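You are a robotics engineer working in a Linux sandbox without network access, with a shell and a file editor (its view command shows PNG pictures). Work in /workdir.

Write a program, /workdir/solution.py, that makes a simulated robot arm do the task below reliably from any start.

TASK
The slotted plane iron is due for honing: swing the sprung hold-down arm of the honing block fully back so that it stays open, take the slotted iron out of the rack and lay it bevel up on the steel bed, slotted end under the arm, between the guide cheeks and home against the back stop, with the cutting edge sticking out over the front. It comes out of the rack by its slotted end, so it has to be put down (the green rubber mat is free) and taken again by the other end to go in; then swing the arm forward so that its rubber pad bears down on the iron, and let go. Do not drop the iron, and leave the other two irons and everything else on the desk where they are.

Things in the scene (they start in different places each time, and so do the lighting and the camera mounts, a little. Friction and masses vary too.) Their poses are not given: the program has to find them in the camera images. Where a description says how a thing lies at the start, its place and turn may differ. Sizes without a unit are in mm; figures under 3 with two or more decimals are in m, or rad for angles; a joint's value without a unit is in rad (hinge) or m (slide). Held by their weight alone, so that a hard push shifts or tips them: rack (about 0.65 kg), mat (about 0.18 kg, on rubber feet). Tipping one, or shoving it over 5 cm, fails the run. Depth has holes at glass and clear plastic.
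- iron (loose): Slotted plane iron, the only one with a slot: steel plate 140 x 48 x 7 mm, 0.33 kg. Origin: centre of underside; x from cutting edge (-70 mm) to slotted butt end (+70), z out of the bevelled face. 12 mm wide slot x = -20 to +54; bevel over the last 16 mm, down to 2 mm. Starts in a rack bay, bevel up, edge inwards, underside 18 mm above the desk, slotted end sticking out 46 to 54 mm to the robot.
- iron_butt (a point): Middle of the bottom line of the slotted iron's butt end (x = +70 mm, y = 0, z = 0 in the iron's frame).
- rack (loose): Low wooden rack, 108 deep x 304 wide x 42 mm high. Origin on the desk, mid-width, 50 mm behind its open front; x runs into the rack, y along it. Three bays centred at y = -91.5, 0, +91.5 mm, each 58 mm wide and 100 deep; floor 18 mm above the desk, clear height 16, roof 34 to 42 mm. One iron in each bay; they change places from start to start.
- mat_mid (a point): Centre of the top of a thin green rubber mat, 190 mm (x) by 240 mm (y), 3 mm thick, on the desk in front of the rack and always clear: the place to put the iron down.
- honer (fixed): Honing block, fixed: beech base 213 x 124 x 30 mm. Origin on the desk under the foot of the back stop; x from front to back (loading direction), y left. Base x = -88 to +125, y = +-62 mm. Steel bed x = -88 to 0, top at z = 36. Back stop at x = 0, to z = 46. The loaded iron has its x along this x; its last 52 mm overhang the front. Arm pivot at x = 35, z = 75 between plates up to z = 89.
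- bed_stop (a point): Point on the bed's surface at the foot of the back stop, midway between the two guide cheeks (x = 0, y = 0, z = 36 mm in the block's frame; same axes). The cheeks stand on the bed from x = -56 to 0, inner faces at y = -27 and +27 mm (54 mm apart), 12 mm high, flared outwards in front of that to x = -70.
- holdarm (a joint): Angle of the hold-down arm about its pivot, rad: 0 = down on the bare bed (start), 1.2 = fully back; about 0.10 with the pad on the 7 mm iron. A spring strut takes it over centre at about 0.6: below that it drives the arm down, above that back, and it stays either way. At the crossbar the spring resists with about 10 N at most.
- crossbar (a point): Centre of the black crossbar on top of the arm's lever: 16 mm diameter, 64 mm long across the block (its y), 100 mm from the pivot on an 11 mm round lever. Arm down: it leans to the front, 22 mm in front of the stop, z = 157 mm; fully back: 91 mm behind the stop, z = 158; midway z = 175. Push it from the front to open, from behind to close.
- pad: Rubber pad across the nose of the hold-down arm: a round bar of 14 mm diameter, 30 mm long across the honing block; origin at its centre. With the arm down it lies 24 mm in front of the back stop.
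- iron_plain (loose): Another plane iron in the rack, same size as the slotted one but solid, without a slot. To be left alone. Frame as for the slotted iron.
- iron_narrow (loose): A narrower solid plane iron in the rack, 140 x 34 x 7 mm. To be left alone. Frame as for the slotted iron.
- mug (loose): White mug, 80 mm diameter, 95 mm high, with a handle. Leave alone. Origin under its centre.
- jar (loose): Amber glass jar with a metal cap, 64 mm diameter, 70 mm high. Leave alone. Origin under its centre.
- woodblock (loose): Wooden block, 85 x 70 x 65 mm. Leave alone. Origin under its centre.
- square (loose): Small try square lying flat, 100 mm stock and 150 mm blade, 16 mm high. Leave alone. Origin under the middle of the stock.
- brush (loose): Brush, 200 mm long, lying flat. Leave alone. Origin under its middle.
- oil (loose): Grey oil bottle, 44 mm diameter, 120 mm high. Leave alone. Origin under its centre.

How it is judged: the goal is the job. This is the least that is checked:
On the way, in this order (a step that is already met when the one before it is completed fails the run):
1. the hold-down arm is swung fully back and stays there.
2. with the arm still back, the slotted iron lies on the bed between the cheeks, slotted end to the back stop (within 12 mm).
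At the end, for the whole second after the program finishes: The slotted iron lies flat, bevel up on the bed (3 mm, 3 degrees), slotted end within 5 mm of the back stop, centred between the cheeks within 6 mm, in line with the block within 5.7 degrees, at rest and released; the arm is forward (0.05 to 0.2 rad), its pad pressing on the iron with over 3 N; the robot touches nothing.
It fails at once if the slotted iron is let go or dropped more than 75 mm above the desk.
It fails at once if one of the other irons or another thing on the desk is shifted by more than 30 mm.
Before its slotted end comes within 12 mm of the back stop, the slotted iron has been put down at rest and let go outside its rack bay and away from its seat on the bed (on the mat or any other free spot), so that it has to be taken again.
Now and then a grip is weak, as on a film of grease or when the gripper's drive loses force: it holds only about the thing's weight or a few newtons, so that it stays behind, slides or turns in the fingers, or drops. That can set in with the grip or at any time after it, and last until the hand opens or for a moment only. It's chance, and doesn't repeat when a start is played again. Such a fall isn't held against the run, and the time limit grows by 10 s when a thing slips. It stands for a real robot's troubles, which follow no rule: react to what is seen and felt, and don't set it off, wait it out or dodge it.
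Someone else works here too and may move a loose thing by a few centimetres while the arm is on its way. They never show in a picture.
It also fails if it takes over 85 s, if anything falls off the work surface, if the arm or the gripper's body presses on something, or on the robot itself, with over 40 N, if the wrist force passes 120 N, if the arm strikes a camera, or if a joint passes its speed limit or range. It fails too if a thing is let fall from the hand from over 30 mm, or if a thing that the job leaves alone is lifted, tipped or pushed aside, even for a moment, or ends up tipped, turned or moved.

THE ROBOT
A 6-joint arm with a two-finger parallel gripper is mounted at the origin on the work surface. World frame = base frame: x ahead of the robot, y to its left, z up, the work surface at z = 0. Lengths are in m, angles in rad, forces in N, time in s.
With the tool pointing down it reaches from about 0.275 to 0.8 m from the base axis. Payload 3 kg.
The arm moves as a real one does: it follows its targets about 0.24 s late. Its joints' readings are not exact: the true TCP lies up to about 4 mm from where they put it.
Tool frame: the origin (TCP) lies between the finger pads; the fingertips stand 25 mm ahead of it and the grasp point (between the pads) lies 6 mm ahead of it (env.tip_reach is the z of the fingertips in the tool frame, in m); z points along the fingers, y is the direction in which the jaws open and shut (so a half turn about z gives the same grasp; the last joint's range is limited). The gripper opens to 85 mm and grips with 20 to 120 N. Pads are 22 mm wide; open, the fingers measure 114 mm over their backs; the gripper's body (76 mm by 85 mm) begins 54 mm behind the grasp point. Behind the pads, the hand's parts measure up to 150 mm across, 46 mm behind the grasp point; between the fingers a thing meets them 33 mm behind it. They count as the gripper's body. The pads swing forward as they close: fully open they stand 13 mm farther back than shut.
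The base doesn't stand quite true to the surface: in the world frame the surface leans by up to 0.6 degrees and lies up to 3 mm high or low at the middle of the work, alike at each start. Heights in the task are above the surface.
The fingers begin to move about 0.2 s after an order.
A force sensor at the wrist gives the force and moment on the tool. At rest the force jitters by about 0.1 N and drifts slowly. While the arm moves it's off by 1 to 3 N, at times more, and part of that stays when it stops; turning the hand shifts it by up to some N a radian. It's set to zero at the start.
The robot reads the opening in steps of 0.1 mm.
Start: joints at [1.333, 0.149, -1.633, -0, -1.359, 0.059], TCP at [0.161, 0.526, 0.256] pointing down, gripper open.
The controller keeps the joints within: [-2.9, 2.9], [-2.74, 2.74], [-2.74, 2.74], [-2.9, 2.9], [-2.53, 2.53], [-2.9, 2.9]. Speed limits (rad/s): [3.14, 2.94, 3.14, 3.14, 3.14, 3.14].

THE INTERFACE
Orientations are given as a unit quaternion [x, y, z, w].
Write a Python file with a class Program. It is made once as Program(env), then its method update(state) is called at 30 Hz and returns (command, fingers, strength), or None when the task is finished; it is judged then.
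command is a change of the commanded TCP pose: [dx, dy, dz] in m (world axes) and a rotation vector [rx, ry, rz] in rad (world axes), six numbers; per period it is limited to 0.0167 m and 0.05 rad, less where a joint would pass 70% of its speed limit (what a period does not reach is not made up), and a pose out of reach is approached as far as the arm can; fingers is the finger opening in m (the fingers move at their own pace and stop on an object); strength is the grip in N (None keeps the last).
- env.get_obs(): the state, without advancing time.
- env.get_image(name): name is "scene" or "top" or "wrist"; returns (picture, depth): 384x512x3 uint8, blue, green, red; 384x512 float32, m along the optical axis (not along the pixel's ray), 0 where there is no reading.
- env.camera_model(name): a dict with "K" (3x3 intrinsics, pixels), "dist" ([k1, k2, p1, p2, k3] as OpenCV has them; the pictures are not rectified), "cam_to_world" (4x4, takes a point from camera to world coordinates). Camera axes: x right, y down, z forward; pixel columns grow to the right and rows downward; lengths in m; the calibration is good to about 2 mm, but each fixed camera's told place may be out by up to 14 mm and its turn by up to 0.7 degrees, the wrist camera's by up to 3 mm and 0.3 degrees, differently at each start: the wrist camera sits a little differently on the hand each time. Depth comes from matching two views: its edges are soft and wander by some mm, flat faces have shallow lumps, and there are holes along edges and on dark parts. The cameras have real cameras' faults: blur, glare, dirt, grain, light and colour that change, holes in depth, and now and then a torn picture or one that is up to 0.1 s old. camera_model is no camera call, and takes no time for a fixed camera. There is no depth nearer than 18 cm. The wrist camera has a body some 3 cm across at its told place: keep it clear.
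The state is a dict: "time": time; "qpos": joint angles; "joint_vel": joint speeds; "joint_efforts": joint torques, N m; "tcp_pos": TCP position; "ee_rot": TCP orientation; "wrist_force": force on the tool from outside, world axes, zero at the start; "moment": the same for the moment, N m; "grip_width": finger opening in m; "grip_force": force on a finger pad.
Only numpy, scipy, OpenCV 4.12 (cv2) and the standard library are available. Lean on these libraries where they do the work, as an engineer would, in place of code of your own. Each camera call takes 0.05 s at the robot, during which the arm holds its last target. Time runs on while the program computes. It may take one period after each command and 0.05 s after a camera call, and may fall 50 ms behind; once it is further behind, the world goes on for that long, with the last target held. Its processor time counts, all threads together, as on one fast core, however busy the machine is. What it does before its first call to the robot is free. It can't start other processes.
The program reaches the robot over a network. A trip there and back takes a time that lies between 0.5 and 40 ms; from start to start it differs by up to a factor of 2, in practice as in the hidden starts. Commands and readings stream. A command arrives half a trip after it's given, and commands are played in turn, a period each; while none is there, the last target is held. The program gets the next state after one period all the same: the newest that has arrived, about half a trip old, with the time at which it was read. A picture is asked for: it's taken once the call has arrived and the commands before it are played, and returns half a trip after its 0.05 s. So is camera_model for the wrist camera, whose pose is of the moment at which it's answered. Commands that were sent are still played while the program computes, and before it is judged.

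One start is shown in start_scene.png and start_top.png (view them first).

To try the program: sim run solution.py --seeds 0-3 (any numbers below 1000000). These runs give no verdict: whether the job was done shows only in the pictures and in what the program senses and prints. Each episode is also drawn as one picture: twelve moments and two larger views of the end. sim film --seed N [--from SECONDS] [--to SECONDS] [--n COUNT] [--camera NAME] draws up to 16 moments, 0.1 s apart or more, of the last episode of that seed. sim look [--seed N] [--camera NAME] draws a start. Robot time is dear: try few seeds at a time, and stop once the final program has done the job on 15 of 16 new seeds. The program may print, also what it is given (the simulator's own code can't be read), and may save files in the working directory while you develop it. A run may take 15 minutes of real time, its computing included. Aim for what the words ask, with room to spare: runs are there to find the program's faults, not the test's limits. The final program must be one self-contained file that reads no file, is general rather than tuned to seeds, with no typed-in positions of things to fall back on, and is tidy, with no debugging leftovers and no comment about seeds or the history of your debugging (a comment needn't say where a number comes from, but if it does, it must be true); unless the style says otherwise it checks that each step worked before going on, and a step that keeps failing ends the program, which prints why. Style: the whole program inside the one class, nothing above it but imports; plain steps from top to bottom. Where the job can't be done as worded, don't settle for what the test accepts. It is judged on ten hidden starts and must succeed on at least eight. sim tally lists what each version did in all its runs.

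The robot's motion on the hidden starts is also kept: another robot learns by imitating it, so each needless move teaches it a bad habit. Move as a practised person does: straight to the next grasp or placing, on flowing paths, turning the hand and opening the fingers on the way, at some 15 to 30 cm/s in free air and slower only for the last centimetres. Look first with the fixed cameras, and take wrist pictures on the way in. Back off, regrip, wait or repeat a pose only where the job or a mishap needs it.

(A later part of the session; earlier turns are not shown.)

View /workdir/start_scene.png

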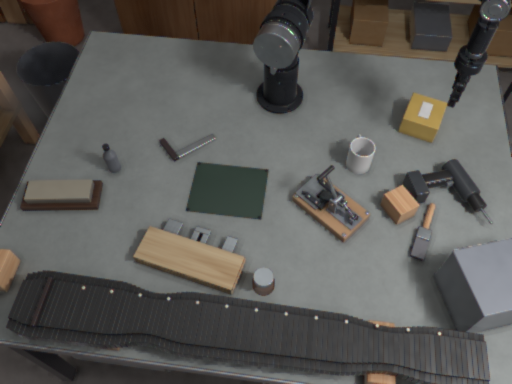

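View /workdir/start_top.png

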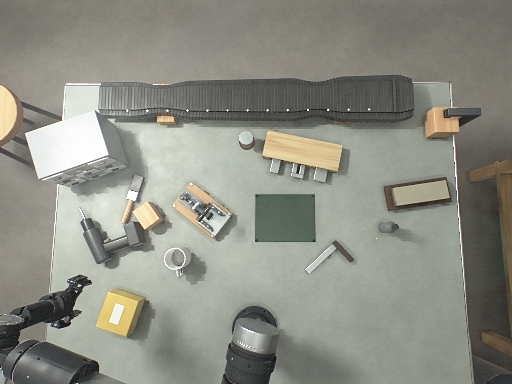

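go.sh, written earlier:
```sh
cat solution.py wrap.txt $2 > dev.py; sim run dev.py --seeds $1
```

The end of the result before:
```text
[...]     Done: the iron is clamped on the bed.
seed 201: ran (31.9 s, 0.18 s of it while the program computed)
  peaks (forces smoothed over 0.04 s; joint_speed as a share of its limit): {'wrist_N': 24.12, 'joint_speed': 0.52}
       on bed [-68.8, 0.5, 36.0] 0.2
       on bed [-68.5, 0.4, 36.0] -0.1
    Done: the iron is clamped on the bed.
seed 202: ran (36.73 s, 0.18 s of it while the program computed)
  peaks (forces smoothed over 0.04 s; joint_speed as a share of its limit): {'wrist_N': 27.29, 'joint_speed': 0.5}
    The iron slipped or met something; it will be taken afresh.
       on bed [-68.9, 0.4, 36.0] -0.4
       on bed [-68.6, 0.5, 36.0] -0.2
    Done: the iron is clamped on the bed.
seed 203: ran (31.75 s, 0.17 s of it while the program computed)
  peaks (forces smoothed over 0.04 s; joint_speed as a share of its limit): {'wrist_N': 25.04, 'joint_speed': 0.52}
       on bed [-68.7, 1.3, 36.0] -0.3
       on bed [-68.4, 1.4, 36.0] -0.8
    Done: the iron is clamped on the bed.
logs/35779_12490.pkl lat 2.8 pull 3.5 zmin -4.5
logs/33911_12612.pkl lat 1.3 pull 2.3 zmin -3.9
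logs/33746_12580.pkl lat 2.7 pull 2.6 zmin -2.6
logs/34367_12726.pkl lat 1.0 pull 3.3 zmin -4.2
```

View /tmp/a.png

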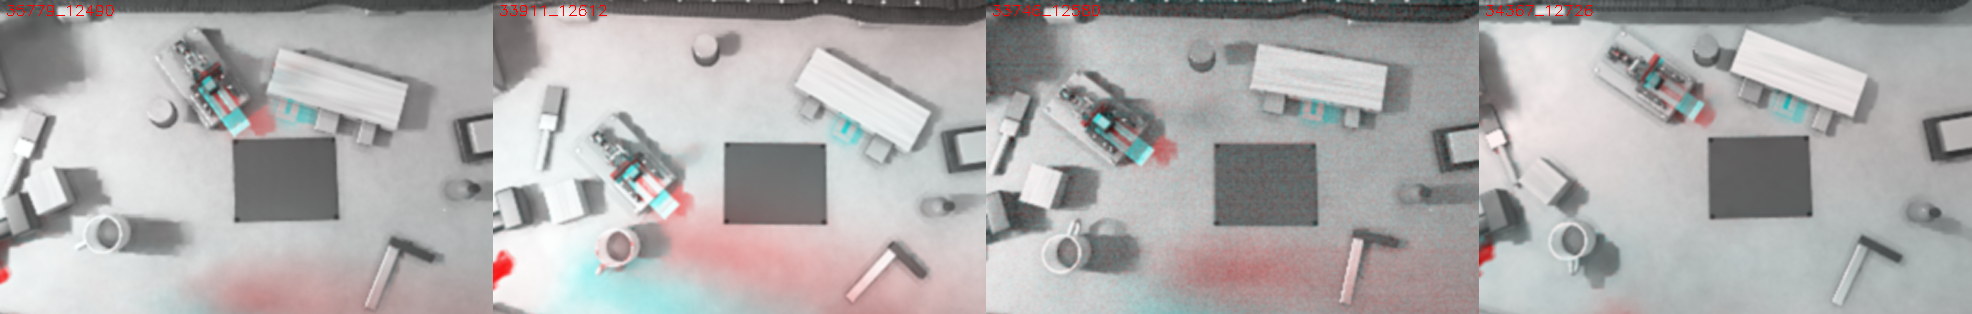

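```bash
cd /workdir && wc -l solution.py && sim run solution.py --seeds 300-303
```

```bash
cd /workdir && cat solution.py | head -420
```

```text
804 solution.py
seed 300: ran (31.5 s, 0.12 s of it while the program computed)
  peaks (forces smoothed over 0.04 s; joint_speed as a share of its limit): {'wrist_N': 26.27, 'joint_speed': 0.47}
  printed:
    Done: the iron is clamped on the bed.
seed 301: ran (31.28 s, 0.12 s of it while the program computed)
  peaks (forces smoothed over 0.04 s; joint_speed as a share of its limit): {'wrist_N': 29.58, 'joint_speed': 0.46}
  printed:
    Done: the iron is clamped on the bed.
seed 302: ran (35.72 s, 0.12 s of it while the program computed)
  peaks (forces smoothed over 0.04 s; joint_speed as a share of its limit): {'wrist_N': 31.43, 'joint_speed': 0.48}
  printed:
    The iron slipped or met something; it will be taken afresh.
    Done: the iron is clamped on the bed.
seed 303: ran (30.66 s, 0.17 s of it while the program computed)
  peaks (forces smoothed over 0.04 s; joint_speed as a share of its limit): {'wrist_N': 26.62, 'joint_speed': 0.49}
  printed:
    Done: the iron is clamped on the bed.
seed 300 drawn, picture: /workdir/pics/film_127_300.png
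seed 301 drawn, picture: /workdir/pics/film_127_301.png
seed 302 drawn, picture: /workdir/pics/film_127_302.png
seed 303 drawn, picture: /workdir/pics/film_127_303.png
4 run
```

```text
from types import SimpleNamespace

import cv2
import numpy as np
from scipy.spatial.transform import Rotation


class Program:
    """Opens the honing block, loads the slotted iron by way of the mat and clamps it.

    A pose is [x, y, z, yaw, pitch]; a positive pitch raises its x axis. At zero pitch the hand
    points down, and its x axis is the side that carries the camera. Lengths are in m.
    The steps are generators that yield one robot command per control period.
    """

    RATE = 30
    TRIES = 4
    BLEND = 8                  # periods over which one stretch of a path flows into the next
    FAST, CARRY, NEAR, CREEP = 0.27, 0.18, 0.08, 0.006     # m/s
    TURN = 1.4                 # rad/s
    GRIP = 40                  # N
    AROUND_IRON, EMPTY, PUSHING = 0.066, 0.042, 0.030      # finger openings
    TIP = 0.0224               # fingertips ahead of the TCP when they hold the iron's width
    BUTT_GRASP, EDGE_GRASP = 0.044, -0.038                 # along the iron
    LEAD = 0.07 - EDGE_GRASP   # from the hand to the slotted end when loading
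    BAYS = np.array([-0.0915, 0, 0.0915])                  # across the rack
    MAT_TOP, BED_TOP, BED_FRONT = 0.003, 0.036, -0.088

    # Shapes seen from above, as boxes (x0, x1, y0, y1, height), each drawn over the last.
    HONER = [(-.103, .14, -.077, .077, 0), (-.088, .125, -.062, .062, .030),
             (-.088, 0, -.05, .05, .036), (-.056, .01, -.04, .04, .046),
             (-.03, .07, -.012, .012, .08), (.022, .048, -.024, .024, .08),
             (.07, .11, -.008, .008, .06), (-.03, -.014, -.032, .032, .08)]
    RACK = [(-.11, .073, -.167, .167, 0), (-.05, .058, -.152, .152, .042)] + [
        (-.1, -.05, y - .022, y + .022, .025) for y in BAYS]
    MAT = [(-.115, .115, -.14, .14, 0), (-.095, .095, -.12, .12, 1)]
    IRON = [(-.079, .079, -.033, .033, 0), (-.064, .07, -.024, .024, 1),
            (-.02, .054, -.006, .006, 0)]
    IRON_BUTT = [(.028, .079, -.033, .033, 0), (.028, .07, -.024, .024, 1),
                 (.028, .054, -.006, .006, 0)]

    # Top edges (x0, y0, x1, y1, z); the material lies to the left of each.
    HONER_EDGES = [(-.075, -.062, .11, -.062, .030), (.11, .062, -.075, .062, .030),
                   (-.088, .04, -.088, -.04, .036)]
    RACK_EDGES = [(-.05, .145, -.05, -.145, .042), (-.045, -.152, .05, -.152, .042),
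                  (.05, .152, -.045, .152, .042)]
    IRON_EDGES = [(-.05, -.024, .067, -.024, .007), (.067, .024, -.05, .024, .007),
                  (.07, -.02, .07, .02, .007), (-.07, .02, -.07, -.02, .002),
                  (.054, .003, .054, -.003, .007), (-.02, -.003, -.02, .003, .007)]
    BUTT_EDGES = [(.03, -.024, .067, -.024, .007), (.067, .024, .03, .024, .007),
                  (.07, -.02, .07, .02, .007)]

    def __init__(self, env):
        cv2.setNumThreads(1)
        self.env = env
        self.steps = self.job()

    def update(self, state):
        self.state = state
        try:
            return next(self.steps, None)
        except RuntimeError as reason:
            print("Stopped:", reason)
            return None

    # ------------------------------------------------------------------ the job

    def job(self):
        self.start()
        self.survey()
        yield from self.open_arm()
        iron = yield from self.find_in_rack()

        # Rack to mat, then mat to bed. Where the iron is seen after each move decides the next,
        # so an iron that has slipped is taken again from where it lies.
        for _ in range(2 * self.TRIES):
            if self.seated(iron):
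                break
            if self.edge_end_free(iron):
                expected = yield from self.load(iron)
            else:
                expected = yield from self.lay_on_mat(iron)
            iron = yield from self.find_iron(expected, iron)
        else:
            raise RuntimeError("the iron could not be brought home on the bed")

        yield from self.close_arm()
        if not any(self.seated(self.detect_on_bed(self.look("wrist"))) for _ in range(self.TRIES)):
            raise RuntimeError("the iron is not home after the arm came down")
        print("Done: the iron is clamped on the bed.")

    def survey(self):
        """Find the honing block, the rack and the mat roughly with the fixed cameras."""
        for _ in range(self.TRIES):
            views = [self.look("top"), self.look("scene")]
            for view in views:
                chart = self.chart(view, (0.5, 0), 0.58, 0.005)
                yaws = np.radians(np.arange(-90, 91, 5))
                self.rack, rack_misfit = self.match(chart, self.RACK, yaws)
                self.honer, honer_misfit = self.match(chart, self.HONER, yaws)
                self.mat, mat_misfit = self.match(self.dark_flats(view, chart), self.MAT, yaws[::3])
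                if max(honer_misfit, rack_misfit) < 0.2 and mat_misfit < 0.4:
                    self.racked = self.guess_bay(views)
                    self.clutter = self.clutter_around_block(view)
                    return
        raise RuntimeError("the honing block, the rack or the mat is not in sight")

    def open_arm(self):
        for _ in range(self.TRIES):
            yield from self.measure_honer()
            yield from self.push_crossbar(0.0, 0.8)
            yield from self.move(self.on(self.honer, 0.03, 0, 0.215), self.FAST)
            self.opening = self.AROUND_IRON
            yield from self.move(self.viewpoint(self.racked, self.BUTT_GRASP), self.FAST)
            if self.crossbar_seen_at(1.2):
                return
            yield from self.rise(0.21)
        raise RuntimeError("the hold-down arm does not stay back")

    def measure_honer(self):
        for _ in range(self.TRIES):
            yield from self.move(self.on(self.honer, -0.075, 0, 0.21), self.FAST)
            yield from self.settle()
            view = self.look("wrist")
            honer = self.locate(view, self.honer, self.HONER, self.HONER_EDGES)
            if honer is None:
                continue
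            bed = self.points_in(view, honer, -0.086, -0.072, 0.02, self.BED_TOP)
            if len(bed) > 20:
                honer[2] = np.median(bed[:, 2]) - self.BED_TOP
                # What the fixed camera got wrong about the block, it got wrong about the rest.
                for rough in (self.mat, self.rack, self.racked, self.clutter):
                    rough[..., :2] += honer[:2] - self.honer[:2]
                self.honer = honer
                return
        raise RuntimeError("the wrist camera does not find the honing block")

    def push_crossbar(self, start, end):
        """Push the crossbar along its arc with the sides of both fingers, past the dead centre."""
        way = np.sign(end - start)
        path = []
        for angle in np.linspace(start - way * 0.1, end, 10):
            x, z = self.crossbar(angle)
            rolled = 0.012 * abs(angle - start)       # the bar turns against the fingers
            path.append(self.reaching(x - way * 0.019, z + 0.009 + rolled))
        self.opening = self.PUSHING
        yield from self.move(self.on(path[0], -way * 0.008, 0, 0.004), self.CARRY)
        for pose in path:
            if not (yield from self.move(pose, self.NEAR, limit=30)):
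                return

    def find_in_rack(self):
        """Measure the rack and the slotted iron from above the bay that is thought to hold it."""
        for _ in range(self.TRIES):
            yield from self.settle()
            view = self.look("wrist")
            iron = self.detect_iron(view, whole=False) if self.measure_rack(view) else None
            if iron is not None:
                goal = self.viewpoint(iron, self.BUTT_GRASP)
                if np.linalg.norm(goal[:2] - self.command[:2]) < 0.04:
                    return iron
            else:
                goal = self.on(self.rack, -0.08, 0, 0.22)
            yield from self.move(goal, self.FAST)
        raise RuntimeError("the slotted iron is not to be seen in the rack")

    def lay_on_mat(self, iron):
        """Take the iron by its slotted end and put it down on the mat. Returns its likely pose."""
        inside = self.depth_in_rack(iron)
        in_bay = inside > 0 and iron[4] == 0
        if not (yield from self.take(iron, self.BUTT_GRASP, -0.0015 if in_bay else 0.001)):
            return (yield from self.let_go())

        # Lift it off the bay's floor (the arm may sag by 5 mm as it draws back) and into the
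        # bay's middle, with a head start for the base joint, which is late to follow.
        lifted = self.command.copy()
        lifted[2] = (iron[2] if in_bay else self.rack[2] + 0.018) + self.TIP + 0.007
        lifted[4] = 0
        head_start = 0
        if in_bay:
            off_middle = self.BAYS - self.local(self.rack, lifted[:3])[1]
            lifted = self.on(lifted, 0, np.clip(min(off_middle, key=abs), -0.003, 0.003), 0)
            head_start = np.clip(0.04 * (np.arctan2(lifted[1], lifted[0]) - lifted[3]), -.002, .002)
        yield from self.move(self.on(lifted, 0, head_start, 0), 0.04 if inside > 0 else self.NEAR)

        # Draw it straight out, then up above the other irons.
        if inside > -0.04:
            out = self.on(lifted, -max(inside, 0) - 0.012, 0, 0)
            if not (yield from self.move(out, 0.11, limit=15, straight=True)):
                return (yield from self.let_go())
            towards_mat = np.clip(self.local(out, self.mat[:3])[1], -0.02, 0.02)
            yield from self.move(self.on(out, -0.025, towards_mat, 0.014), 0.14)

        # Part of the turn to the block's direction is made now, the rest when loading.
        turn = (self.rack[3] + np.pi - self.honer[3]) % (2 * np.pi)
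        spot = np.r_[self.mat[:2], self.rack[2] + self.MAT_TOP, self.honer[3] + 0.4 * turn, 0]
        hand = self.hand_at(spot, self.BUTT_GRASP, 0)
        above = self.on(hand, 0, 0, 0.03)
        if not ((yield from self.move(0.75 * self.trail[-1] + 0.25 * above, self.CARRY, limit=15))
                and self.held_level() and (yield from self.move(above, self.CARRY, limit=15))):
            return (yield from self.put_down())
        yield from self.set_down(hand)
        return (yield from self.let_go())

    def load(self, iron):
        """Take the iron by its edge end and slide it home on the bed. Returns its likely pose."""
        if not (yield from self.take(iron, self.EDGE_GRASP, 0.001)):
            return (yield from self.let_go())
        home = self.hand_at(self.on(self.honer, -0.07, 0, self.BED_TOP), *self.grasp)

        # Bring the slotted end before the cheeks or, where room is short, down between them.
        if self.on_bed(iron):
            retreat = []
            yield from self.move(self.on(self.command, 0, 0, 0.005), self.NEAR)
        else:
            path = self.way_to_bed(iron, home)
            entry = path[-1]
            from_above = entry[2] > home[2] + 0.012
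            retreat = [*path[:0:-1], (path[0] + path[1]) / 2] if from_above else [entry]
            yield from self.move(path[0], self.CARRY)
            for pose in path[1:]:
                if not (yield from self.move(pose, self.CARRY, limit=15, lead=self.LEAD)):
                    return (yield from self.put_down(retreat[-1:] if from_above else []))
            yield from self.settle(0.002 if from_above else 0.02)
            if not self.held_level():
                return (yield from self.put_down(retreat))
            between_cheeks = self.on(entry, 0, 0, -0.016)
            if from_above and not (yield from self.move(between_cheeks, 0.04, limit=6)):
                return (yield from self.put_down(retreat))

        # Slide in just above the bed, feel for the back stop, and lower it.
        near_home = self.on(home, -0.002, 0, 0.003)
        if not (yield from self.move(near_home, self.NEAR, limit=10, straight=True)):
            return (yield from self.put_down(retreat) if retreat else self.let_go())
        yield from self.settle(0.003)
        yield from self.feel(self.on(near_home, 0.013, 0, 0), 2.0)
        yield from self.feel(self.on(self.command, 0, 0, -0.009), 2.0)
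        return (yield from self.let_go())

    def close_arm(self):
        for _ in range(self.TRIES):
            self.opening = self.PUSHING
            yield from self.rise(0.205)
            yield from self.move(self.reaching(0.125, 0.205), self.FAST)
            yield from self.push_crossbar(1.2, 0.45)
            yield from self.move(self.on(self.honer, 0.02, 0, 0.215), self.CARRY)
            yield from self.move(self.on(self.honer, -0.1, 0, 0.235), self.FAST)
            yield from self.settle()
            if self.crossbar_seen_at(0.1):
                return
        raise RuntimeError("the hold-down arm does not come down on the iron")

    # ------------------------------------------------------------------ handling the iron

    def find_iron(self, expected, last_seen):
        """Look for the iron from above the end by which it is to be taken next; failing that,
        from higher up, back along the way it has come."""
        goal = self.viewpoint(expected, self.grasp[0] if self.lost else self.next_grasp(expected))
        further = [np.r_[goal[:2] + share * (last_seen[:2] - goal[:2]), 0.22, goal[3:]]
                   for share in (0, 0.5, 1)]
        for _ in range(2 * self.TRIES):
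            yield from self.rise(0.07)
            yield from self.move(goal, self.FAST)
            yield from self.settle()
            view = self.look("wrist")
            if self.local(self.rack, goal[:3])[0] > -0.13:
                self.measure_rack(view)
            iron = self.detect_on_bed(view)
            for whole in (False, True):
                if iron is None:
                    iron = self.detect_iron(view, whole)
            if iron is not None:
                goal, here = self.viewpoint(iron, self.next_grasp(iron)), goal
                if np.linalg.norm((goal - here)[:3]) < 0.07 and abs(goal[3] - here[3]) < 0.6:
                    return iron
            elif further:
                goal = further.pop(0)
            else:
                break
        raise RuntimeError("the slotted iron is lost from sight")

    def take(self, iron, along, clearance):
        """Grip the iron across its width, the fingertips `clearance` above its underside."""
        self.grasp = along, clearance
        hand = self.hand_at(iron, along, clearance)
        self.opening = self.AROUND_IRON
        yield from self.move(self.on(hand, 0, 0, 0.03), self.FAST)
        if not (yield from self.move(hand, self.NEAR, limit=10)):
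            return False
        yield from self.settle(0.004)
        self.opening = 0.03
        for _ in range(int(0.6 * self.RATE)):
            yield self.step()
            if self.state["grip_force"] > 0.7 * self.GRIP or self.state["grip_width"] < self.EMPTY:
                break
        self.holding = (self.EMPTY < self.state["grip_width"] < 0.052
                        and self.state["grip_force"] > 0.5 * self.GRIP)
        return self.holding

    def way_to_bed(self, iron, home):
        """The plainest path from here to the bed that keeps clear of the things around it."""
        best = None, -np.inf
        for waypoints in ([(-0.1, 0, 0.006)], [(-0.02, 0, 0.021)], [(-0.004, 0, 0.021)],
                          [(-0.004, -0.06, 0.021), (-0.004, 0, 0.021)]):
            path = [self.on(home, *offset) for offset in waypoints]
            lift = path[0][2] - self.TIP - 0.01 - self.on(iron, 0.07, 0, 0)[2]
            path.insert(0, self.command + [0, 0, max(0.012, lift), 0, 0])
            room = self.clearance(path + [home]) if np.hypot(*path[-1][:2]) > 0.275 else -1
            if room > 0.015:
                return path
            if room > best[1]:
                best = path, room
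        return best[0]

    def clearance(self, path):
        """The least gap between the clutter and the loaded hand along a path."""
        butts = [self.on(pose, self.LEAD, 0, 0) for pose in path]
        gap = 1.0
        for butt in np.concatenate([np.linspace(a, b, 16)[1:] for a, b in zip(butts, butts[1:])]):
            x, y, z = self.local(self.on(butt, -self.LEAD, 0, 0), self.clutter).T
            # The iron, the fingers and their knuckles: middle, half sizes, lowest height.
            for middle, half_x, half_y, low in ((0.038, 0.07, 0.024, -0.03),
                                                (0, 0.014, 0.042, -0.03), (0, 0.018, 0.072, 0.025)):
                outside = np.maximum(0, [abs(x - middle) - half_x, abs(y) - half_y])
                gap = np.hypot(*outside)[z > low].min(initial=gap)
        return gap

    def set_down(self, hand):
        if (yield from self.move(self.on(hand, 0, 0, 0.003), self.NEAR, limit=12)):
            yield from self.settle(0.003)
            yield from self.feel(self.on(hand, 0, 0, -0.008), 4.5)

    def put_down(self, by_way_of=()):
        """After a mishap: lay the iron down, if it is still in the hand, to take it afresh."""
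        print("The iron slipped or met something; it will be taken afresh.")
        if self.state["grip_width"] > self.EMPTY:
            for pose in by_way_of:
                yield from self.move(pose, 0.12, limit=15)
            hand = self.trail[-1].copy()
            hand[2] = self.rack[2] + self.MAT_TOP + self.TIP
            yield from self.set_down(hand)
        return (yield from self.let_go())

    def let_go(self):
        """Open the fingers; returns where the iron should now lie."""
        along, clearance = self.grasp
        iron = self.on(self.command, 0, 0, -self.TIP - clearance)
        if along > 0:
            iron[3:] = iron[3] + np.pi, -iron[4]
        self.lost = self.state["grip_width"] < self.EMPTY
        self.opening, self.holding = self.AROUND_IRON, False
        for _ in range(self.RATE):
            yield self.step()
            if self.state["grip_width"] > 0.052:
                break
        return self.on(iron, -along, 0, 0)

    def hand_at(self, iron, along, clearance):
        """The hand's pose for a grip at `along`, with the camera over the iron's far end."""
        hand = self.on(iron, along, 0, self.TIP + clearance)
        if along > 0:
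            hand[3:] = hand[3] + np.pi, -hand[4]
        azimuth = np.arctan2(hand[1], hand[0])
        hand[3] = azimuth + self.wrap(hand[3] - azimuth)
        return hand

    def viewpoint(self, iron, along):
        hand = self.hand_at(iron, along, 0)
        hand[2], hand[4] = 0.205 if self.on_bed(iron) else 0.14, 0
        return hand

    def next_grasp(self, iron):
        return self.EDGE_GRASP if self.edge_end_free(iron) else self.BUTT_GRASP

    def edge_end_free(self, iron):
        twist = self.wrap(iron[3] - np.arctan2(iron[1], iron[0]))
        return self.depth_in_rack(iron) < -0.03 and abs(twist) < np.radians(140)

    def depth_in_rack(self, iron):
        """How far the cutting edge lies behind the rack's front."""
        x, y, _ = self.local(self.rack, self.on(iron, -0.07, 0, 0)[:3])
        return x + 0.05 if abs(y) < 0.17 else -1.0

    def on_bed(self, iron):
        x, y, z = self.local(self.honer, iron[:3])
        return (x > self.BED_FRONT - 0.01 and abs(y) < 0.006 and abs(z - self.BED_TOP) < 0.005
                and abs(self.wrap(iron[3] - self.honer[3])) < 0.09 and iron[4] == 0)

    def seated(self, iron):
        return (iron is not None and self.on_bed(iron)
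                and self.local(self.honer, iron[:3])[0] > -0.07 - 0.002)

    def reaching(self, x, z):
        """A hand pose over the block's middle line, tilted outwards near the end of the reach."""
        hand = self.on(self.honer, x, 0, z)
        hand[4] = max(0, np.hypot(*hand[:2]) - 0.77) / 0.29
        return hand

    @staticmethod
    def crossbar(angle):
        """The crossbar's (x, z) in the block's frame at an angle of the hold-down arm."""
        return 0.035 + 0.1 * np.sin(angle - 0.606), 0.075 + 0.1 * np.cos(angle - 0.606)

    # ------------------------------------------------------------------ seeing

    def start(self):
        """Take over the hand's pose and the cameras' models; calibrate the wrist camera."""
        self.command = self.measured()
        self.trail = [self.command.copy()] * self.BLEND
        self.opening, self.holding = 0.085, False
        self.cameras = {}
        pixels = np.mgrid[:384, :512][::-1].reshape(2, -1).T.astype(np.float32)
        for name in ("wrist", "top", "scene"):
            model = self.env.camera_model(name)
            step = 2 if name == "wrist" else 1
            some = np.ascontiguousarray(pixels.reshape(384, 512, 2)[::step, ::step])
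            rays = cv2.undistortPoints(some.reshape(-1, 1, 2), model["K"], model["dist"])
            rays = np.dstack([rays.reshape(some.shape), np.ones(some.shape[:2], np.float32)])
            self.cameras[name] = SimpleNamespace(K=model["K"], dist=model["dist"], rays=rays,
                                                 step=step, pose=model["cam_to_world"])
```

View /workdir/pics/film_127_302.png

```bash
cd /workdir && sed -n 420,804p solution.py; cat tr.py; cat go.sh; ls -t logs | head
```

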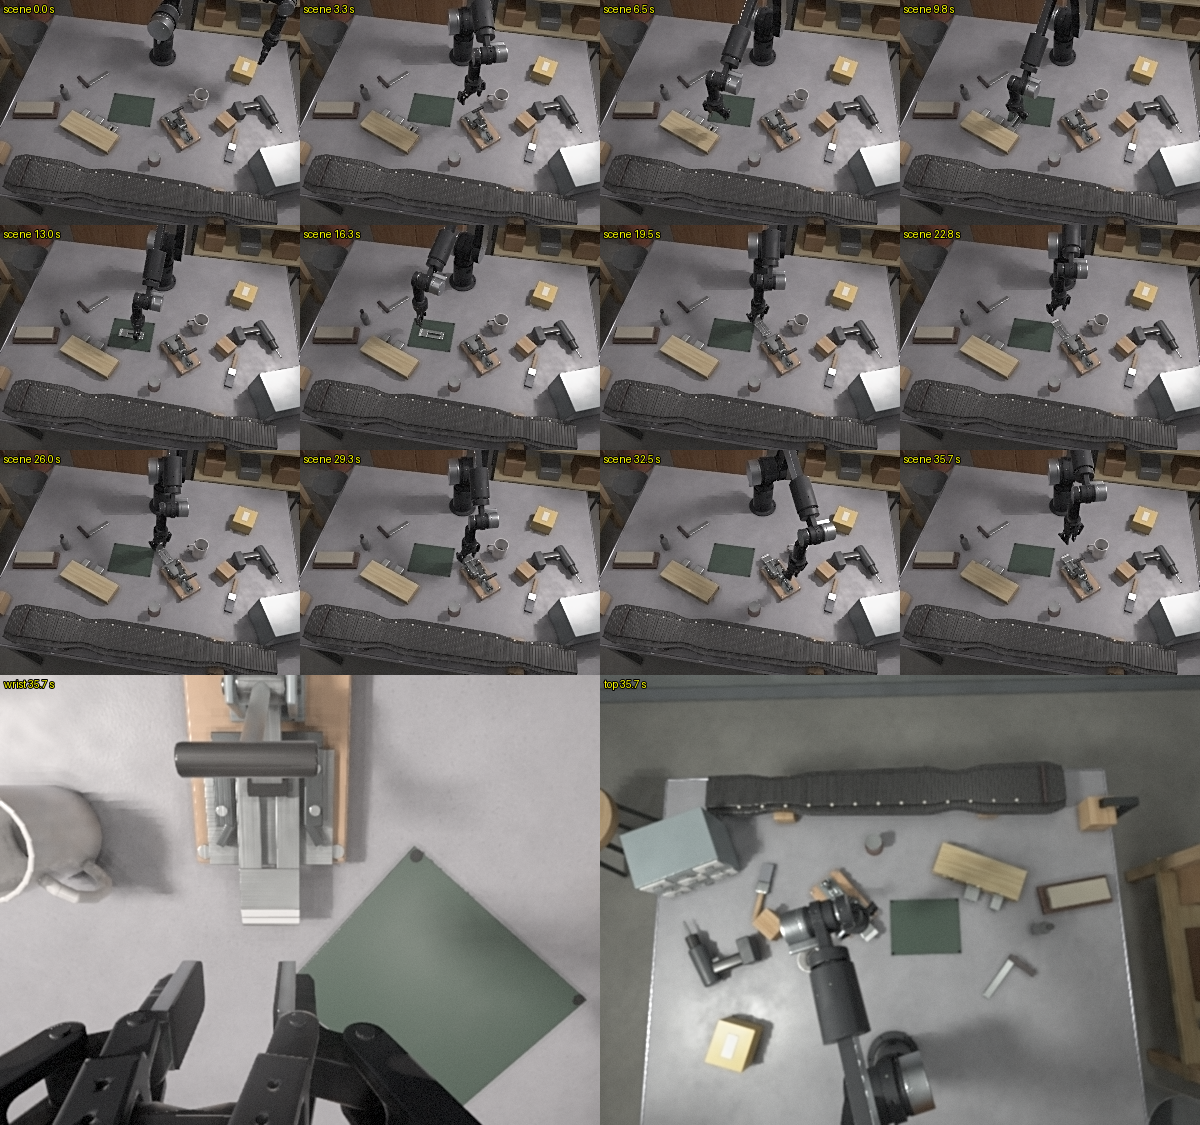

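```text
                                                 step=step, pose=model["cam_to_world"])
        wrist = self.cameras["wrist"]
        wrist.pose = np.linalg.inv(self.tool_matrix(self.state)) @ wrist.pose
        wrist.pose[:3, 3] += self.mount_error(wrist, self.env.get_image("wrist")[1])

    def mount_error(self, camera, depth):
        """The wrist camera's offset from its told place, from the open fingertips' outline."""
        near = cv2.medianBlur((depth == 0).astype(np.float32), 5)
        half, front, tip = self.state["grip_width"] / 2, 0.011, self.env.tip_reach - 0.013
        across, along = np.meshgrid(np.linspace(-.007, .007, 57), np.linspace(-1, 1, 9))

        def overhang(x, y):
            seen = self.sample(near, camera, np.dstack([x, y, np.full_like(x, tip)]))
            return (np.median(seen.mean(axis=1)) - 0.5) * 0.014

        left, right = (side * (half - overhang(0.005 * along, side * half + across))
                       for side in (-1, 1))
        ahead = front + np.mean([overhang(front + across, y + 0.001 * along)
                                 for y in (left - 0.003, right + 0.003)])
        told = camera.pose[:3, 3]
        seen = np.array([ahead, (left + right) / 2, tip])
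        error = [front, 0, tip] - (seen - told) * 2 * half / (right - left) - told
        return error if np.linalg.norm(error) < 0.006 else np.zeros(3)

    def look(self, name):
        """A picture with its points in the world and their heights above the desk."""
        camera = self.cameras[name]
        colour, depth = self.env.get_image(name)
        pose = camera.pose
        if name == "wrist":
            pose = self.tool_matrix(self.state) @ pose
        depth = np.where(depth > 0, depth, np.nan)
        step = camera.step
        points = (camera.rays * depth[::step, ::step, None]) @ pose[:3, :3].T + pose[:3, 3]
        low = points[::4, ::4].reshape(-1, 3)
        low = low[(abs(low[:, 2]) < 0.035) & (low[:, 0] > 0.1) & (np.hypot(*low.T[:2]) < 0.8)]
        desk = self.fit_plane(low, (0.012, 0.006, 0.004) if step == 1 else (0.008, 0.003, 0.002))
        height = points[..., 2] - points[..., :2] @ desk[:2] - desk[2]
        return SimpleNamespace(K=camera.K, dist=camera.dist, pose=pose, colour=colour, depth=depth,
                               points=points, height=height, desk=desk)

    @staticmethod
    def fit_plane(points, bands):
        """z = a x + b y + c through the points, leaving out those beyond ever narrower bands."""
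        if len(points) < 20:
            return np.zeros(3)
        rows = np.c_[points[:, :2], np.ones(len(points))]
        plane = np.array([0, 0, np.median(points[:, 2])])
        for band in bands:
            near = abs(rows @ plane - points[:, 2]) < band
            plane = np.linalg.lstsq(rows[near], points[near, 2], rcond=None)[0]
        return plane

    @staticmethod
    def sample(image, view, points):
        """The image's values where a 2-D array of points appears in it."""
        inside = (points.reshape(-1, 3) - view.pose[:3, 3]) @ view.pose[:3, :3]
        flat = inside[:, :2] / inside[:, 2:]
        r2 = (flat ** 2).sum(axis=1, keepdims=True)
        flat = flat * (1 + view.dist[0] * r2 + view.dist[1] * r2 ** 2)
        pixels = (flat * np.diag(view.K)[:2] + view.K[:2, 2]).astype(np.float32)
        return cv2.remap(image, pixels.reshape(points.shape[:2] + (2,)), None, cv2.INTER_LINEAR,
                         borderValue=(np.nan,) * 3)

    @staticmethod
    def chart(view, centre, radius, cell):
        """A map of heights seen from straight above; `known` marks the cells with a reading."""
        size = int(2 * radius / cell)
        corner = np.asarray(centre[:2]) - radius
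        valid = np.isfinite(view.height)
        index = np.rint((view.points[valid][:, :2] - corner) / cell).astype(int)
        within = ((index >= 0) & (index < size)).all(axis=1)
        heights = np.full((size, size), -1, np.float32)
        np.maximum.at(heights, tuple(index[within].T), view.height[valid][within].astype("f4"))
        heights = cv2.medianBlur(heights, 3)
        known = (heights > -1).astype(np.float32)
        return SimpleNamespace(values=np.clip(heights, 0, 0.08), known=known, corner=corner,
                               cell=cell)

    @staticmethod
    def radius(boxes):
        x0, x1, _, y1, _ = boxes[0]
        return np.hypot(max(-x0, x1), y1)

    def match(self, chart, boxes, yaws):
        """The pose at which a shape fits a chart best, and its misfit (0 = none, 1 = absent)."""
        reach = int(self.radius(boxes) / chart.cell)
        u, v = np.mgrid[-reach:reach + 1, -reach:reach + 1] * chart.cell
        values = chart.values * chart.known
        best = None, np.inf
        for yaw in yaws:
            x, y = u * np.cos(yaw) + v * np.sin(yaw), v * np.cos(yaw) - u * np.sin(yaw)
            shape, region = np.zeros((2,) + x.shape, np.float32)
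            for x0, x1, y0, y1, z in boxes:
                box = (x > x0) & (x < x1) & (y > y0) & (y < y1)
                shape[box], region[box] = z, 1
            # Squared differences; an unseen cell of the shape costs a quarter of an empty one.
            cost = (cv2.matchTemplate(values ** 2, region, cv2.TM_CCORR)
                    - 2 * cv2.matchTemplate(values, shape, cv2.TM_CCORR)
                    + cv2.matchTemplate(0.25 + 0.75 * chart.known, shape ** 2, cv2.TM_CCORR))
            misfit, _, (column, row), _ = cv2.minMaxLoc(cost / (shape ** 2).sum())
            if misfit < best[1]:
                place = chart.corner + (np.array([row, column]) + reach) * chart.cell
                best = np.r_[place, 0, yaw, 0], misfit
        return best

    def fit_edges(self, view, pose, edges, drop=0.0035):
        """Refine a pose's place and yaw on the lines where the surface falls `drop` below its top
        edges. Soft edges shift all of them alike, which is fitted too. None if too few show."""
        spots, normals = [], []
        for x0, y0, x1, y1, z in edges:
            length = np.hypot(x1 - x0, y1 - y0)
            line = np.linspace([x0, y0, z], [x1, y1, z], int(length / 0.003) + 2)
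            spots += list(line)
            normals += [[(y1 - y0) / length, (x0 - x1) / length, 0]] * len(line)
        spots, normals = np.array(spots), np.array(normals)
        rows = np.c_[normals[:, :2], np.cross(spots, normals)[:, 2], np.ones(len(spots))]
        for reach in (0.014, 0.007, 0.005):
            offsets = np.linspace(-reach, reach, 37)
            probes = spots[:, None] + offsets[:, None] * normals[:, None]
            probes = probes @ self.axes(pose).T + pose[:3]
            # How far below each probe the surface lies that is seen in its direction.
            range_ = (probes - view.pose[:3, 3]) @ view.pose[:3, 2]
            below = (self.sample(view.depth, view, probes) / range_ - 1) * (
                view.pose[2, 3] - probes[..., 2])
            votes = np.nan_to_num(np.sign(drop - below))
            score = 2 * votes.cumsum(axis=1) - votes.sum(axis=1, keepdims=True)
            first, last = score.argmax(axis=1), 36 - score[:, ::-1].argmax(axis=1)
            good = (score.max(axis=1) > 22) & (first > 1) & (last < 34)
            # A side face that is turned to the camera makes the step seem farther out.
            sight = self.local(pose, view.pose[:3, 3]) - spots
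            flank = drop * np.maximum(0, (sight * normals).sum(axis=1) / sight[:, 2])
            shift = (offsets[first] + offsets[last]) / 2 + reach / 36 - flank
            if min(abs(normals[good, :2]).sum(axis=0)) < 4:
                return None
            weight = good.astype(float)
            for _ in range(5):
                normal = (rows.T * weight) @ rows + np.diag([0.05, 0.05, 1e-4, 0.5])
                fix = np.linalg.solve(normal, (rows.T * weight) @ shift)
                weight = good / (1 + ((rows @ fix - shift) / 0.0015) ** 2)
            pose = self.on(pose, fix[0], fix[1], 0)
            pose[3] += fix[2]
        return pose

    def locate(self, view, rough, boxes, edges):
        """The exact pose of a thing that stands on the desk near a rough pose, or None."""
        chart = self.chart(view, rough, self.radius(boxes) + 0.06, 0.004)
        pose, misfit = self.match(chart, boxes, rough[3] + np.radians(np.arange(-12, 13, 3)))
        pose[2] = view.desk @ [pose[0], pose[1], 1]
        return self.fit_edges(view, pose, edges, 0.01) if misfit < 0.35 else None

    def measure_rack(self, view):
        rack = self.locate(view, self.rack, self.RACK, self.RACK_EDGES)
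        if rack is not None:
            self.rack = rack
        return rack is not None

    def points_in(self, view, pose, x0, x1, half_width, z, band=0.006):
        """The points seen in a flat box in a pose's frame."""
        points = view.points.reshape(-1, 3)
        x, y, up = self.local(pose, points).T
        return points[(x > x0) & (x < x1) & (abs(y) < half_width) & (abs(up - z) < band)]

    def detect_on_bed(self, view):
        """The iron's pose if it lies flat on the bed, from the part that overhangs; else None."""
        overhang = self.points_in(view, self.honer, -0.2, -0.095, 0.015, self.BED_TOP + 0.004)
        outwards = np.arange(0.095, 0.2, 0.004)
        counts, _ = np.histogram(-self.local(self.honer, overhang)[:, 0], outwards)
        edge = -outwards[np.argmax(counts < 0.2 * counts[:5].mean())]
        iron = self.on(self.honer, edge + 0.07, 0, self.BED_TOP)
        for x in (-0.05, -0.01):
            face = self.points_in(view, iron, x, x + 0.015, 0.02, 0.007, 0.003)
            if len(face) < 40:
                return None
        return self.fit_edges(view, iron, self.IRON_EDGES)

    def detect_iron(self, view, whole):
        """The slotted iron's pose from all of it, or from the end that sticks out of the rack."""
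        # Map the flat tops that stand out from the ground: the desk before the rack, elsewhere
        # whatever is wider than an iron.
        chart = self.chart(view, self.on(self.command, 0.03, 0, 0), 0.25, 0.002)
        ground = 0.002
        if whole:
            ground = cv2.morphologyEx(chart.values, cv2.MORPH_CLOSE, np.ones((5, 5), np.uint8))
            ground = cv2.morphologyEx(ground, cv2.MORPH_OPEN,
                                      cv2.getStructuringElement(cv2.MORPH_ELLIPSE, (33, 33)))
        crest = cv2.dilate(chart.values, np.ones((5, 5), np.uint8))
        raised = (chart.values > ground + 0.0035) & (chart.values > crest - 0.004)
        outline = SimpleNamespace(values=raised.astype("f4"), known=np.ones_like(chart.known),
                                  corner=chart.corner, cell=chart.cell)
        if whole:
            rough, _ = self.match(outline, self.IRON, np.radians(np.arange(0, 360, 15)))
            yaws = rough[3] + np.radians(np.add.outer([0, 180], np.arange(-9, 10, 3))).ravel()
            iron, misfit = self.match(outline, self.IRON, yaws)
        else:
            iron, misfit = self.match(outline, self.IRON_BUTT, [self.rack[3] + np.pi])

        # The slot must be open; the rails beside it give the height and the pitch.
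        places = np.argwhere(raised) * chart.cell + chart.corner
        tops = np.c_[places, chart.values[raised] + places @ view.desk[:2] + view.desk[2]]
        x, y, z = self.local(iron, tops).T
        in_slot = (x > 0.032) & (x < 0.05) & (abs(y) < 0.004)
        rails = (x > (-0.045 if whole else 0.032)) & (x < 0.066) & (abs(abs(y) - 0.015) < 0.005)
        if misfit > 0.3 or in_slot.sum() * chart.cell ** 2 > 0.5 * 0.018 * 0.008:
            return None
        slope, level = np.polyfit(x[rails], z[rails], 1)
        rails &= abs(z - slope * x - level) < 0.004
        if rails.sum() < 30:
            return None
        slope, level = np.polyfit(x[rails], z[rails], 1)
        if abs(slope) < 0.05:
            slope, level = 0, np.median(z[rails])
        iron[2], iron[4] = level, np.arctan(slope)
        iron = self.fit_edges(view, self.on(iron, 0, 0, -0.007),
                              self.IRON_EDGES if whole else self.BUTT_EDGES)
        if iron is None or whole:
            return iron
        butt = self.on(iron, self.BUTT_GRASP, 0, 0)
        butt[3] = self.rack[3] + np.pi              # the rack's long front gives the better yaw
        iron = self.on(butt, -self.BUTT_GRASP, 0, 0)
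        return iron if self.depth_in_rack(iron) > 0.01 else None

    def dark_flats(self, view, chart):
        """A chart of the low places that are darker in red than the desk around them."""
        places = np.indices(chart.values.shape).transpose(1, 2, 0) * chart.cell + chart.corner
        points = np.dstack([places, places @ view.desk[:2] + view.desk[2]])
        red = np.nan_to_num(self.sample(view.colour[..., 2].astype("f4"), view, points))
        red = cv2.blur(red, (3, 3)).astype(np.uint8)
        shade = np.log((cv2.medianBlur(red, 91) + 8.0) / (red + 8.0))
        dark = np.clip(shade / 0.15 - 0.5, 0, 1) * (chart.values < 0.014)
        return SimpleNamespace(**{**vars(chart), "values": dark.astype("f4")})

    def clutter_around_block(self, view):
        """Points (x, y, height) on the tall things before and beside the block."""
        height = cv2.medianBlur(np.nan_to_num(view.height).astype("f4"), 3)
        x, y, _ = np.moveaxis(self.local(self.honer, view.points), -1, 0)
        block = (x > self.BED_FRONT - 0.012) & (abs(y) < 0.075)
        tall = (height > 0.033) & (height < 0.14) & (x < 0.05) & (np.hypot(x, y) < 0.4) & ~block
        return np.c_[view.points[tall][:, :2], height[tall]]

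    def guess_bay(self, views):
        """The rough pose of the racked iron that looks most hollow along its middle."""
        hollow = np.zeros(3)
        for view in views:
            chart = self.chart(view, self.rack, 0.22, 0.004)
            rack, _ = self.match(chart, self.RACK, self.rack[3] + np.radians([-4, -2, 0, 2, 4]))
            rack[2] = view.desk @ [rack[0], rack[1], 1]
            grey = np.log(cv2.cvtColor(view.colour, cv2.COLOR_BGR2GRAY).astype("f4") + 8)
            for i, bay in enumerate(self.BAYS):
                x, y = np.meshgrid(np.linspace(-.08, -.06, 6), bay + np.arange(-7, 8) * 0.003)
                probes = np.dstack([x, y, np.full_like(x, 0.025)]) @ self.axes(rack).T + rack[:3]
                profile = self.sample(grey, view, probes).mean(axis=1)
                hollow[i] += (np.minimum(profile[:-8], profile[8:]) - profile[4:-4]).max()
        return self.on(self.rack, -0.03, self.BAYS[hollow.argmax()], 0.018) + [0, 0, 0, np.pi, 0]

    def held_level(self):
        """Whether the held iron's long edges show in the picture where a level one's would."""
        colour, _ = self.env.get_image("wrist")
        grey = cv2.GaussianBlur(np.log(colour.astype("f4") + 16), (0, 0), 1.2)
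        contrast = np.sqrt(abs(cv2.Sobel(grey, -1, 1, 0)).max(axis=2))
        along, clearance = self.grasp
        droop, skew = np.radians(np.mgrid[0:36:1.5, -4:4.1:0.5].reshape(2, -1, 1))
        plate, slot = (0.07 - along, 0.054 - along) if along < 0 else (along + 0.054, along + 0.02)
        score = 0
        for y, length in ((-0.024, plate), (-0.006, slot), (0.006, slot), (0.024, plate)):
            ahead = np.linspace(0.025, length, 30)
            points = np.dstack([ahead * np.cos(droop), y + ahead * skew,
                                self.TIP + clearance - 0.007 + ahead * np.sin(droop)])
            score += np.nanmean(self.sample(contrast, self.cameras["wrist"], points), axis=1)
        level = score[droop.ravel() < np.radians(5)].max()
        return (level > 0.93 * score.max() and self.state["grip_width"] > self.EMPTY
                and level > 1.35 * np.median(score))

    def crossbar_seen_at(self, angle):
        x, z = self.crossbar(angle)
        for name in ("scene", "top", "scene"):
            view = self.look(name)
            centre = self.honer.copy()
            centre[2] = view.desk @ [centre[0], centre[1], 1]
            if len(self.points_in(view, centre, x - 0.04, x + 0.04, 0.06, z, 0.018)) > 15:
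                return True
        return False

    # ------------------------------------------------------------------ moving

    def move(self, goal, speed, limit=None, straight=False, lead=0.0):
        """Head for a pose, flowing on from the last move; the point `lead` ahead of the hand takes
        the direct line. `straight` steers out the arm's drift across the hand's x axis.
        Returns False, halted, if something resists with `limit` newtons or the iron is lost."""
        start, end = self.on(self.trail[-1], lead, 0, 0), self.on(goal, lead, 0, 0)
        way = goal[:3] - self.trail[-1][:3]
        seconds = max(np.linalg.norm(way) / speed, np.linalg.norm(end[3:] - start[3:]) / self.TURN)
        way *= [1, 1, 0] if np.hypot(*way[:2]) > abs(way[2]) else [0, 0, 1]
        way /= np.linalg.norm(way) + 1e-9
        rest, trim = self.state["wrist_force"], np.zeros(5)
        for pose in np.linspace(start, end, int(np.ceil(seconds * self.RATE)) + 1)[1:]:
            if straight:
                drift = np.clip(self.local(goal, self.state["tcp_pos"])[1], -0.004, 0.004)
                steer = self.on(goal, 0, -drift / (0.4 * self.RATE), 0) - goal
                self.trail, trim = [past + steer for past in self.trail], trim + steer
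            yield self.step(self.on(pose, -lead, 0, 0) + trim)
            if limit and ((rest - self.state["wrist_force"]) @ way > limit
                          or self.holding and self.state["grip_width"] < self.EMPTY):
                yield from self.halt(self.measured())
                return False
        self.trail[-1] = goal.copy()
        return True

    def rise(self, height):
        goal = self.trail[-1].copy()
        goal[2] = max(goal[2], height)
        yield from self.move(goal, self.FAST)

    def feel(self, goal, force):
        """Creep towards a pose until something resists, and stay there. True on contact."""
        start = self.trail[-1]
        distance = np.linalg.norm(goal[:3] - start[:3])
        way = (goal[:3] - start[:3]) / distance
        rest = self.state["wrist_force"]
        for pose in np.linspace(start, goal, int(distance / self.CREEP * self.RATE)):
            self.trail = [pose] * self.BLEND
            yield self.step()
            resistance = rest - self.state["wrist_force"]
            rubbing = 0.5 * np.linalg.norm(np.cross(resistance, way))
            if resistance @ way > force + rubbing:
                pose[:3] += way * ((self.measured()[:3] - pose[:3]) @ way - 0.0005)
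                yield from self.halt(pose)
                return True
        return False

    def halt(self, pose):
        self.trail = [pose] * self.BLEND
        yield self.step()

    def settle(self, tolerance=0.0015):
        """Let the arm catch up with its target. If it comes to rest elsewhere, the controller has
        cut a command short, and the difference is sent again."""
        for period in range(1, 2 * self.RATE):
            error = self.measured() - self.trail[-1]
            if np.linalg.norm(error[:3]) < tolerance and np.linalg.norm(error[3:]) < 0.008:
                return
            if period == self.RATE:
                self.command = self.measured()
            yield self.step()

    def step(self, pose=None):
        """One period's command. The hand follows the running mean of the poses last given."""
        self.trail = self.trail[1:] + [self.trail[-1] if pose is None else pose]
        change = np.mean(self.trail, axis=0) - self.command
        shift, swing = np.linalg.norm(change[:3]), np.linalg.norm(change[3:])
        change /= max(1, shift / 0.014, swing / 0.049, (swing + shift / 0.4) / 0.065)
        turn = self.axes(self.command + change) @ self.axes(self.command).T
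        self.command = self.command + change
        return np.r_[change[:3], Rotation.from_matrix(turn).as_rotvec()], self.opening, self.GRIP

    def measured(self):
        """The hand's pose as the robot reads it."""
        position, ahead = self.state["tcp_pos"], self.tool_matrix(self.state)[:3, 0]
        azimuth = np.arctan2(position[1], position[0])
        yaw = azimuth + self.wrap(np.arctan2(ahead[1], ahead[0]) - azimuth)
        return np.r_[position, yaw, np.arcsin(ahead[2])]

    # ------------------------------------------------------------------ geometry

    @staticmethod
    def tool_matrix(state):
        matrix = np.eye(4)
        matrix[:3, :3] = Rotation.from_quat(state["ee_rot"]).as_matrix()
        matrix[:3, 3] = state["tcp_pos"]
        return matrix

    @staticmethod
    def axes(pose):
        return Rotation.from_euler("ZY", [pose[3], -pose[4]]).as_matrix()

    def on(self, pose, x, y, z):
        """The pose shifted along its own axes (z up)."""
        return np.r_[pose[:3] + self.axes(pose) @ [x, y, z], pose[3:]]

    def local(self, pose, points):
        return (points - pose[:3]) @ self.axes(pose)

    @staticmethod
    def wrap(angle):
        return (angle + np.pi) % (2 * np.pi) - np.pi
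import pickle,sys,numpy as np
from scipy.spatial.transform import Rotation as R
np.set_printoptions(precision=2,suppress=True,linewidth=200)
d=pickle.load(open(f'logs/{sys.argv[1]}.pkl','rb'))
for a in sys.argv[2:]:
  t0,t1,k=map(float,a.split(','))
  for i,(st,c,w) in enumerate(d['log']):
    if t0<=st['time']<=t1 and i%k==0:
        y=c[3]; A=np.array([[np.cos(y),np.sin(y),0],[-np.sin(y),np.cos(y),0],[0,0,1]])
        print(f"{st['time']:.2f} {w[:6]:6}",np.round(c[:3]*1e3,1),np.round(st['tcp_pos']*1e3,1),'F',np.round(A@st['wrist_force'],1),'M',A@st['moment'],round(st['grip_width']*1e3,1),round(st['grip_force']))
  print()
cat solution.py wrap.txt $2 > dev.py; sim run dev.py --seeds $1
34367_12726.pkl
33746_12580.pkl
33911_12612.pkl
35779_12490.pkl
31708_12699.pkl
32578_12637.pkl
33285_12812.pkl
34765_12612.pkl
32096_12654.pkl
36105_12785.pkl
```

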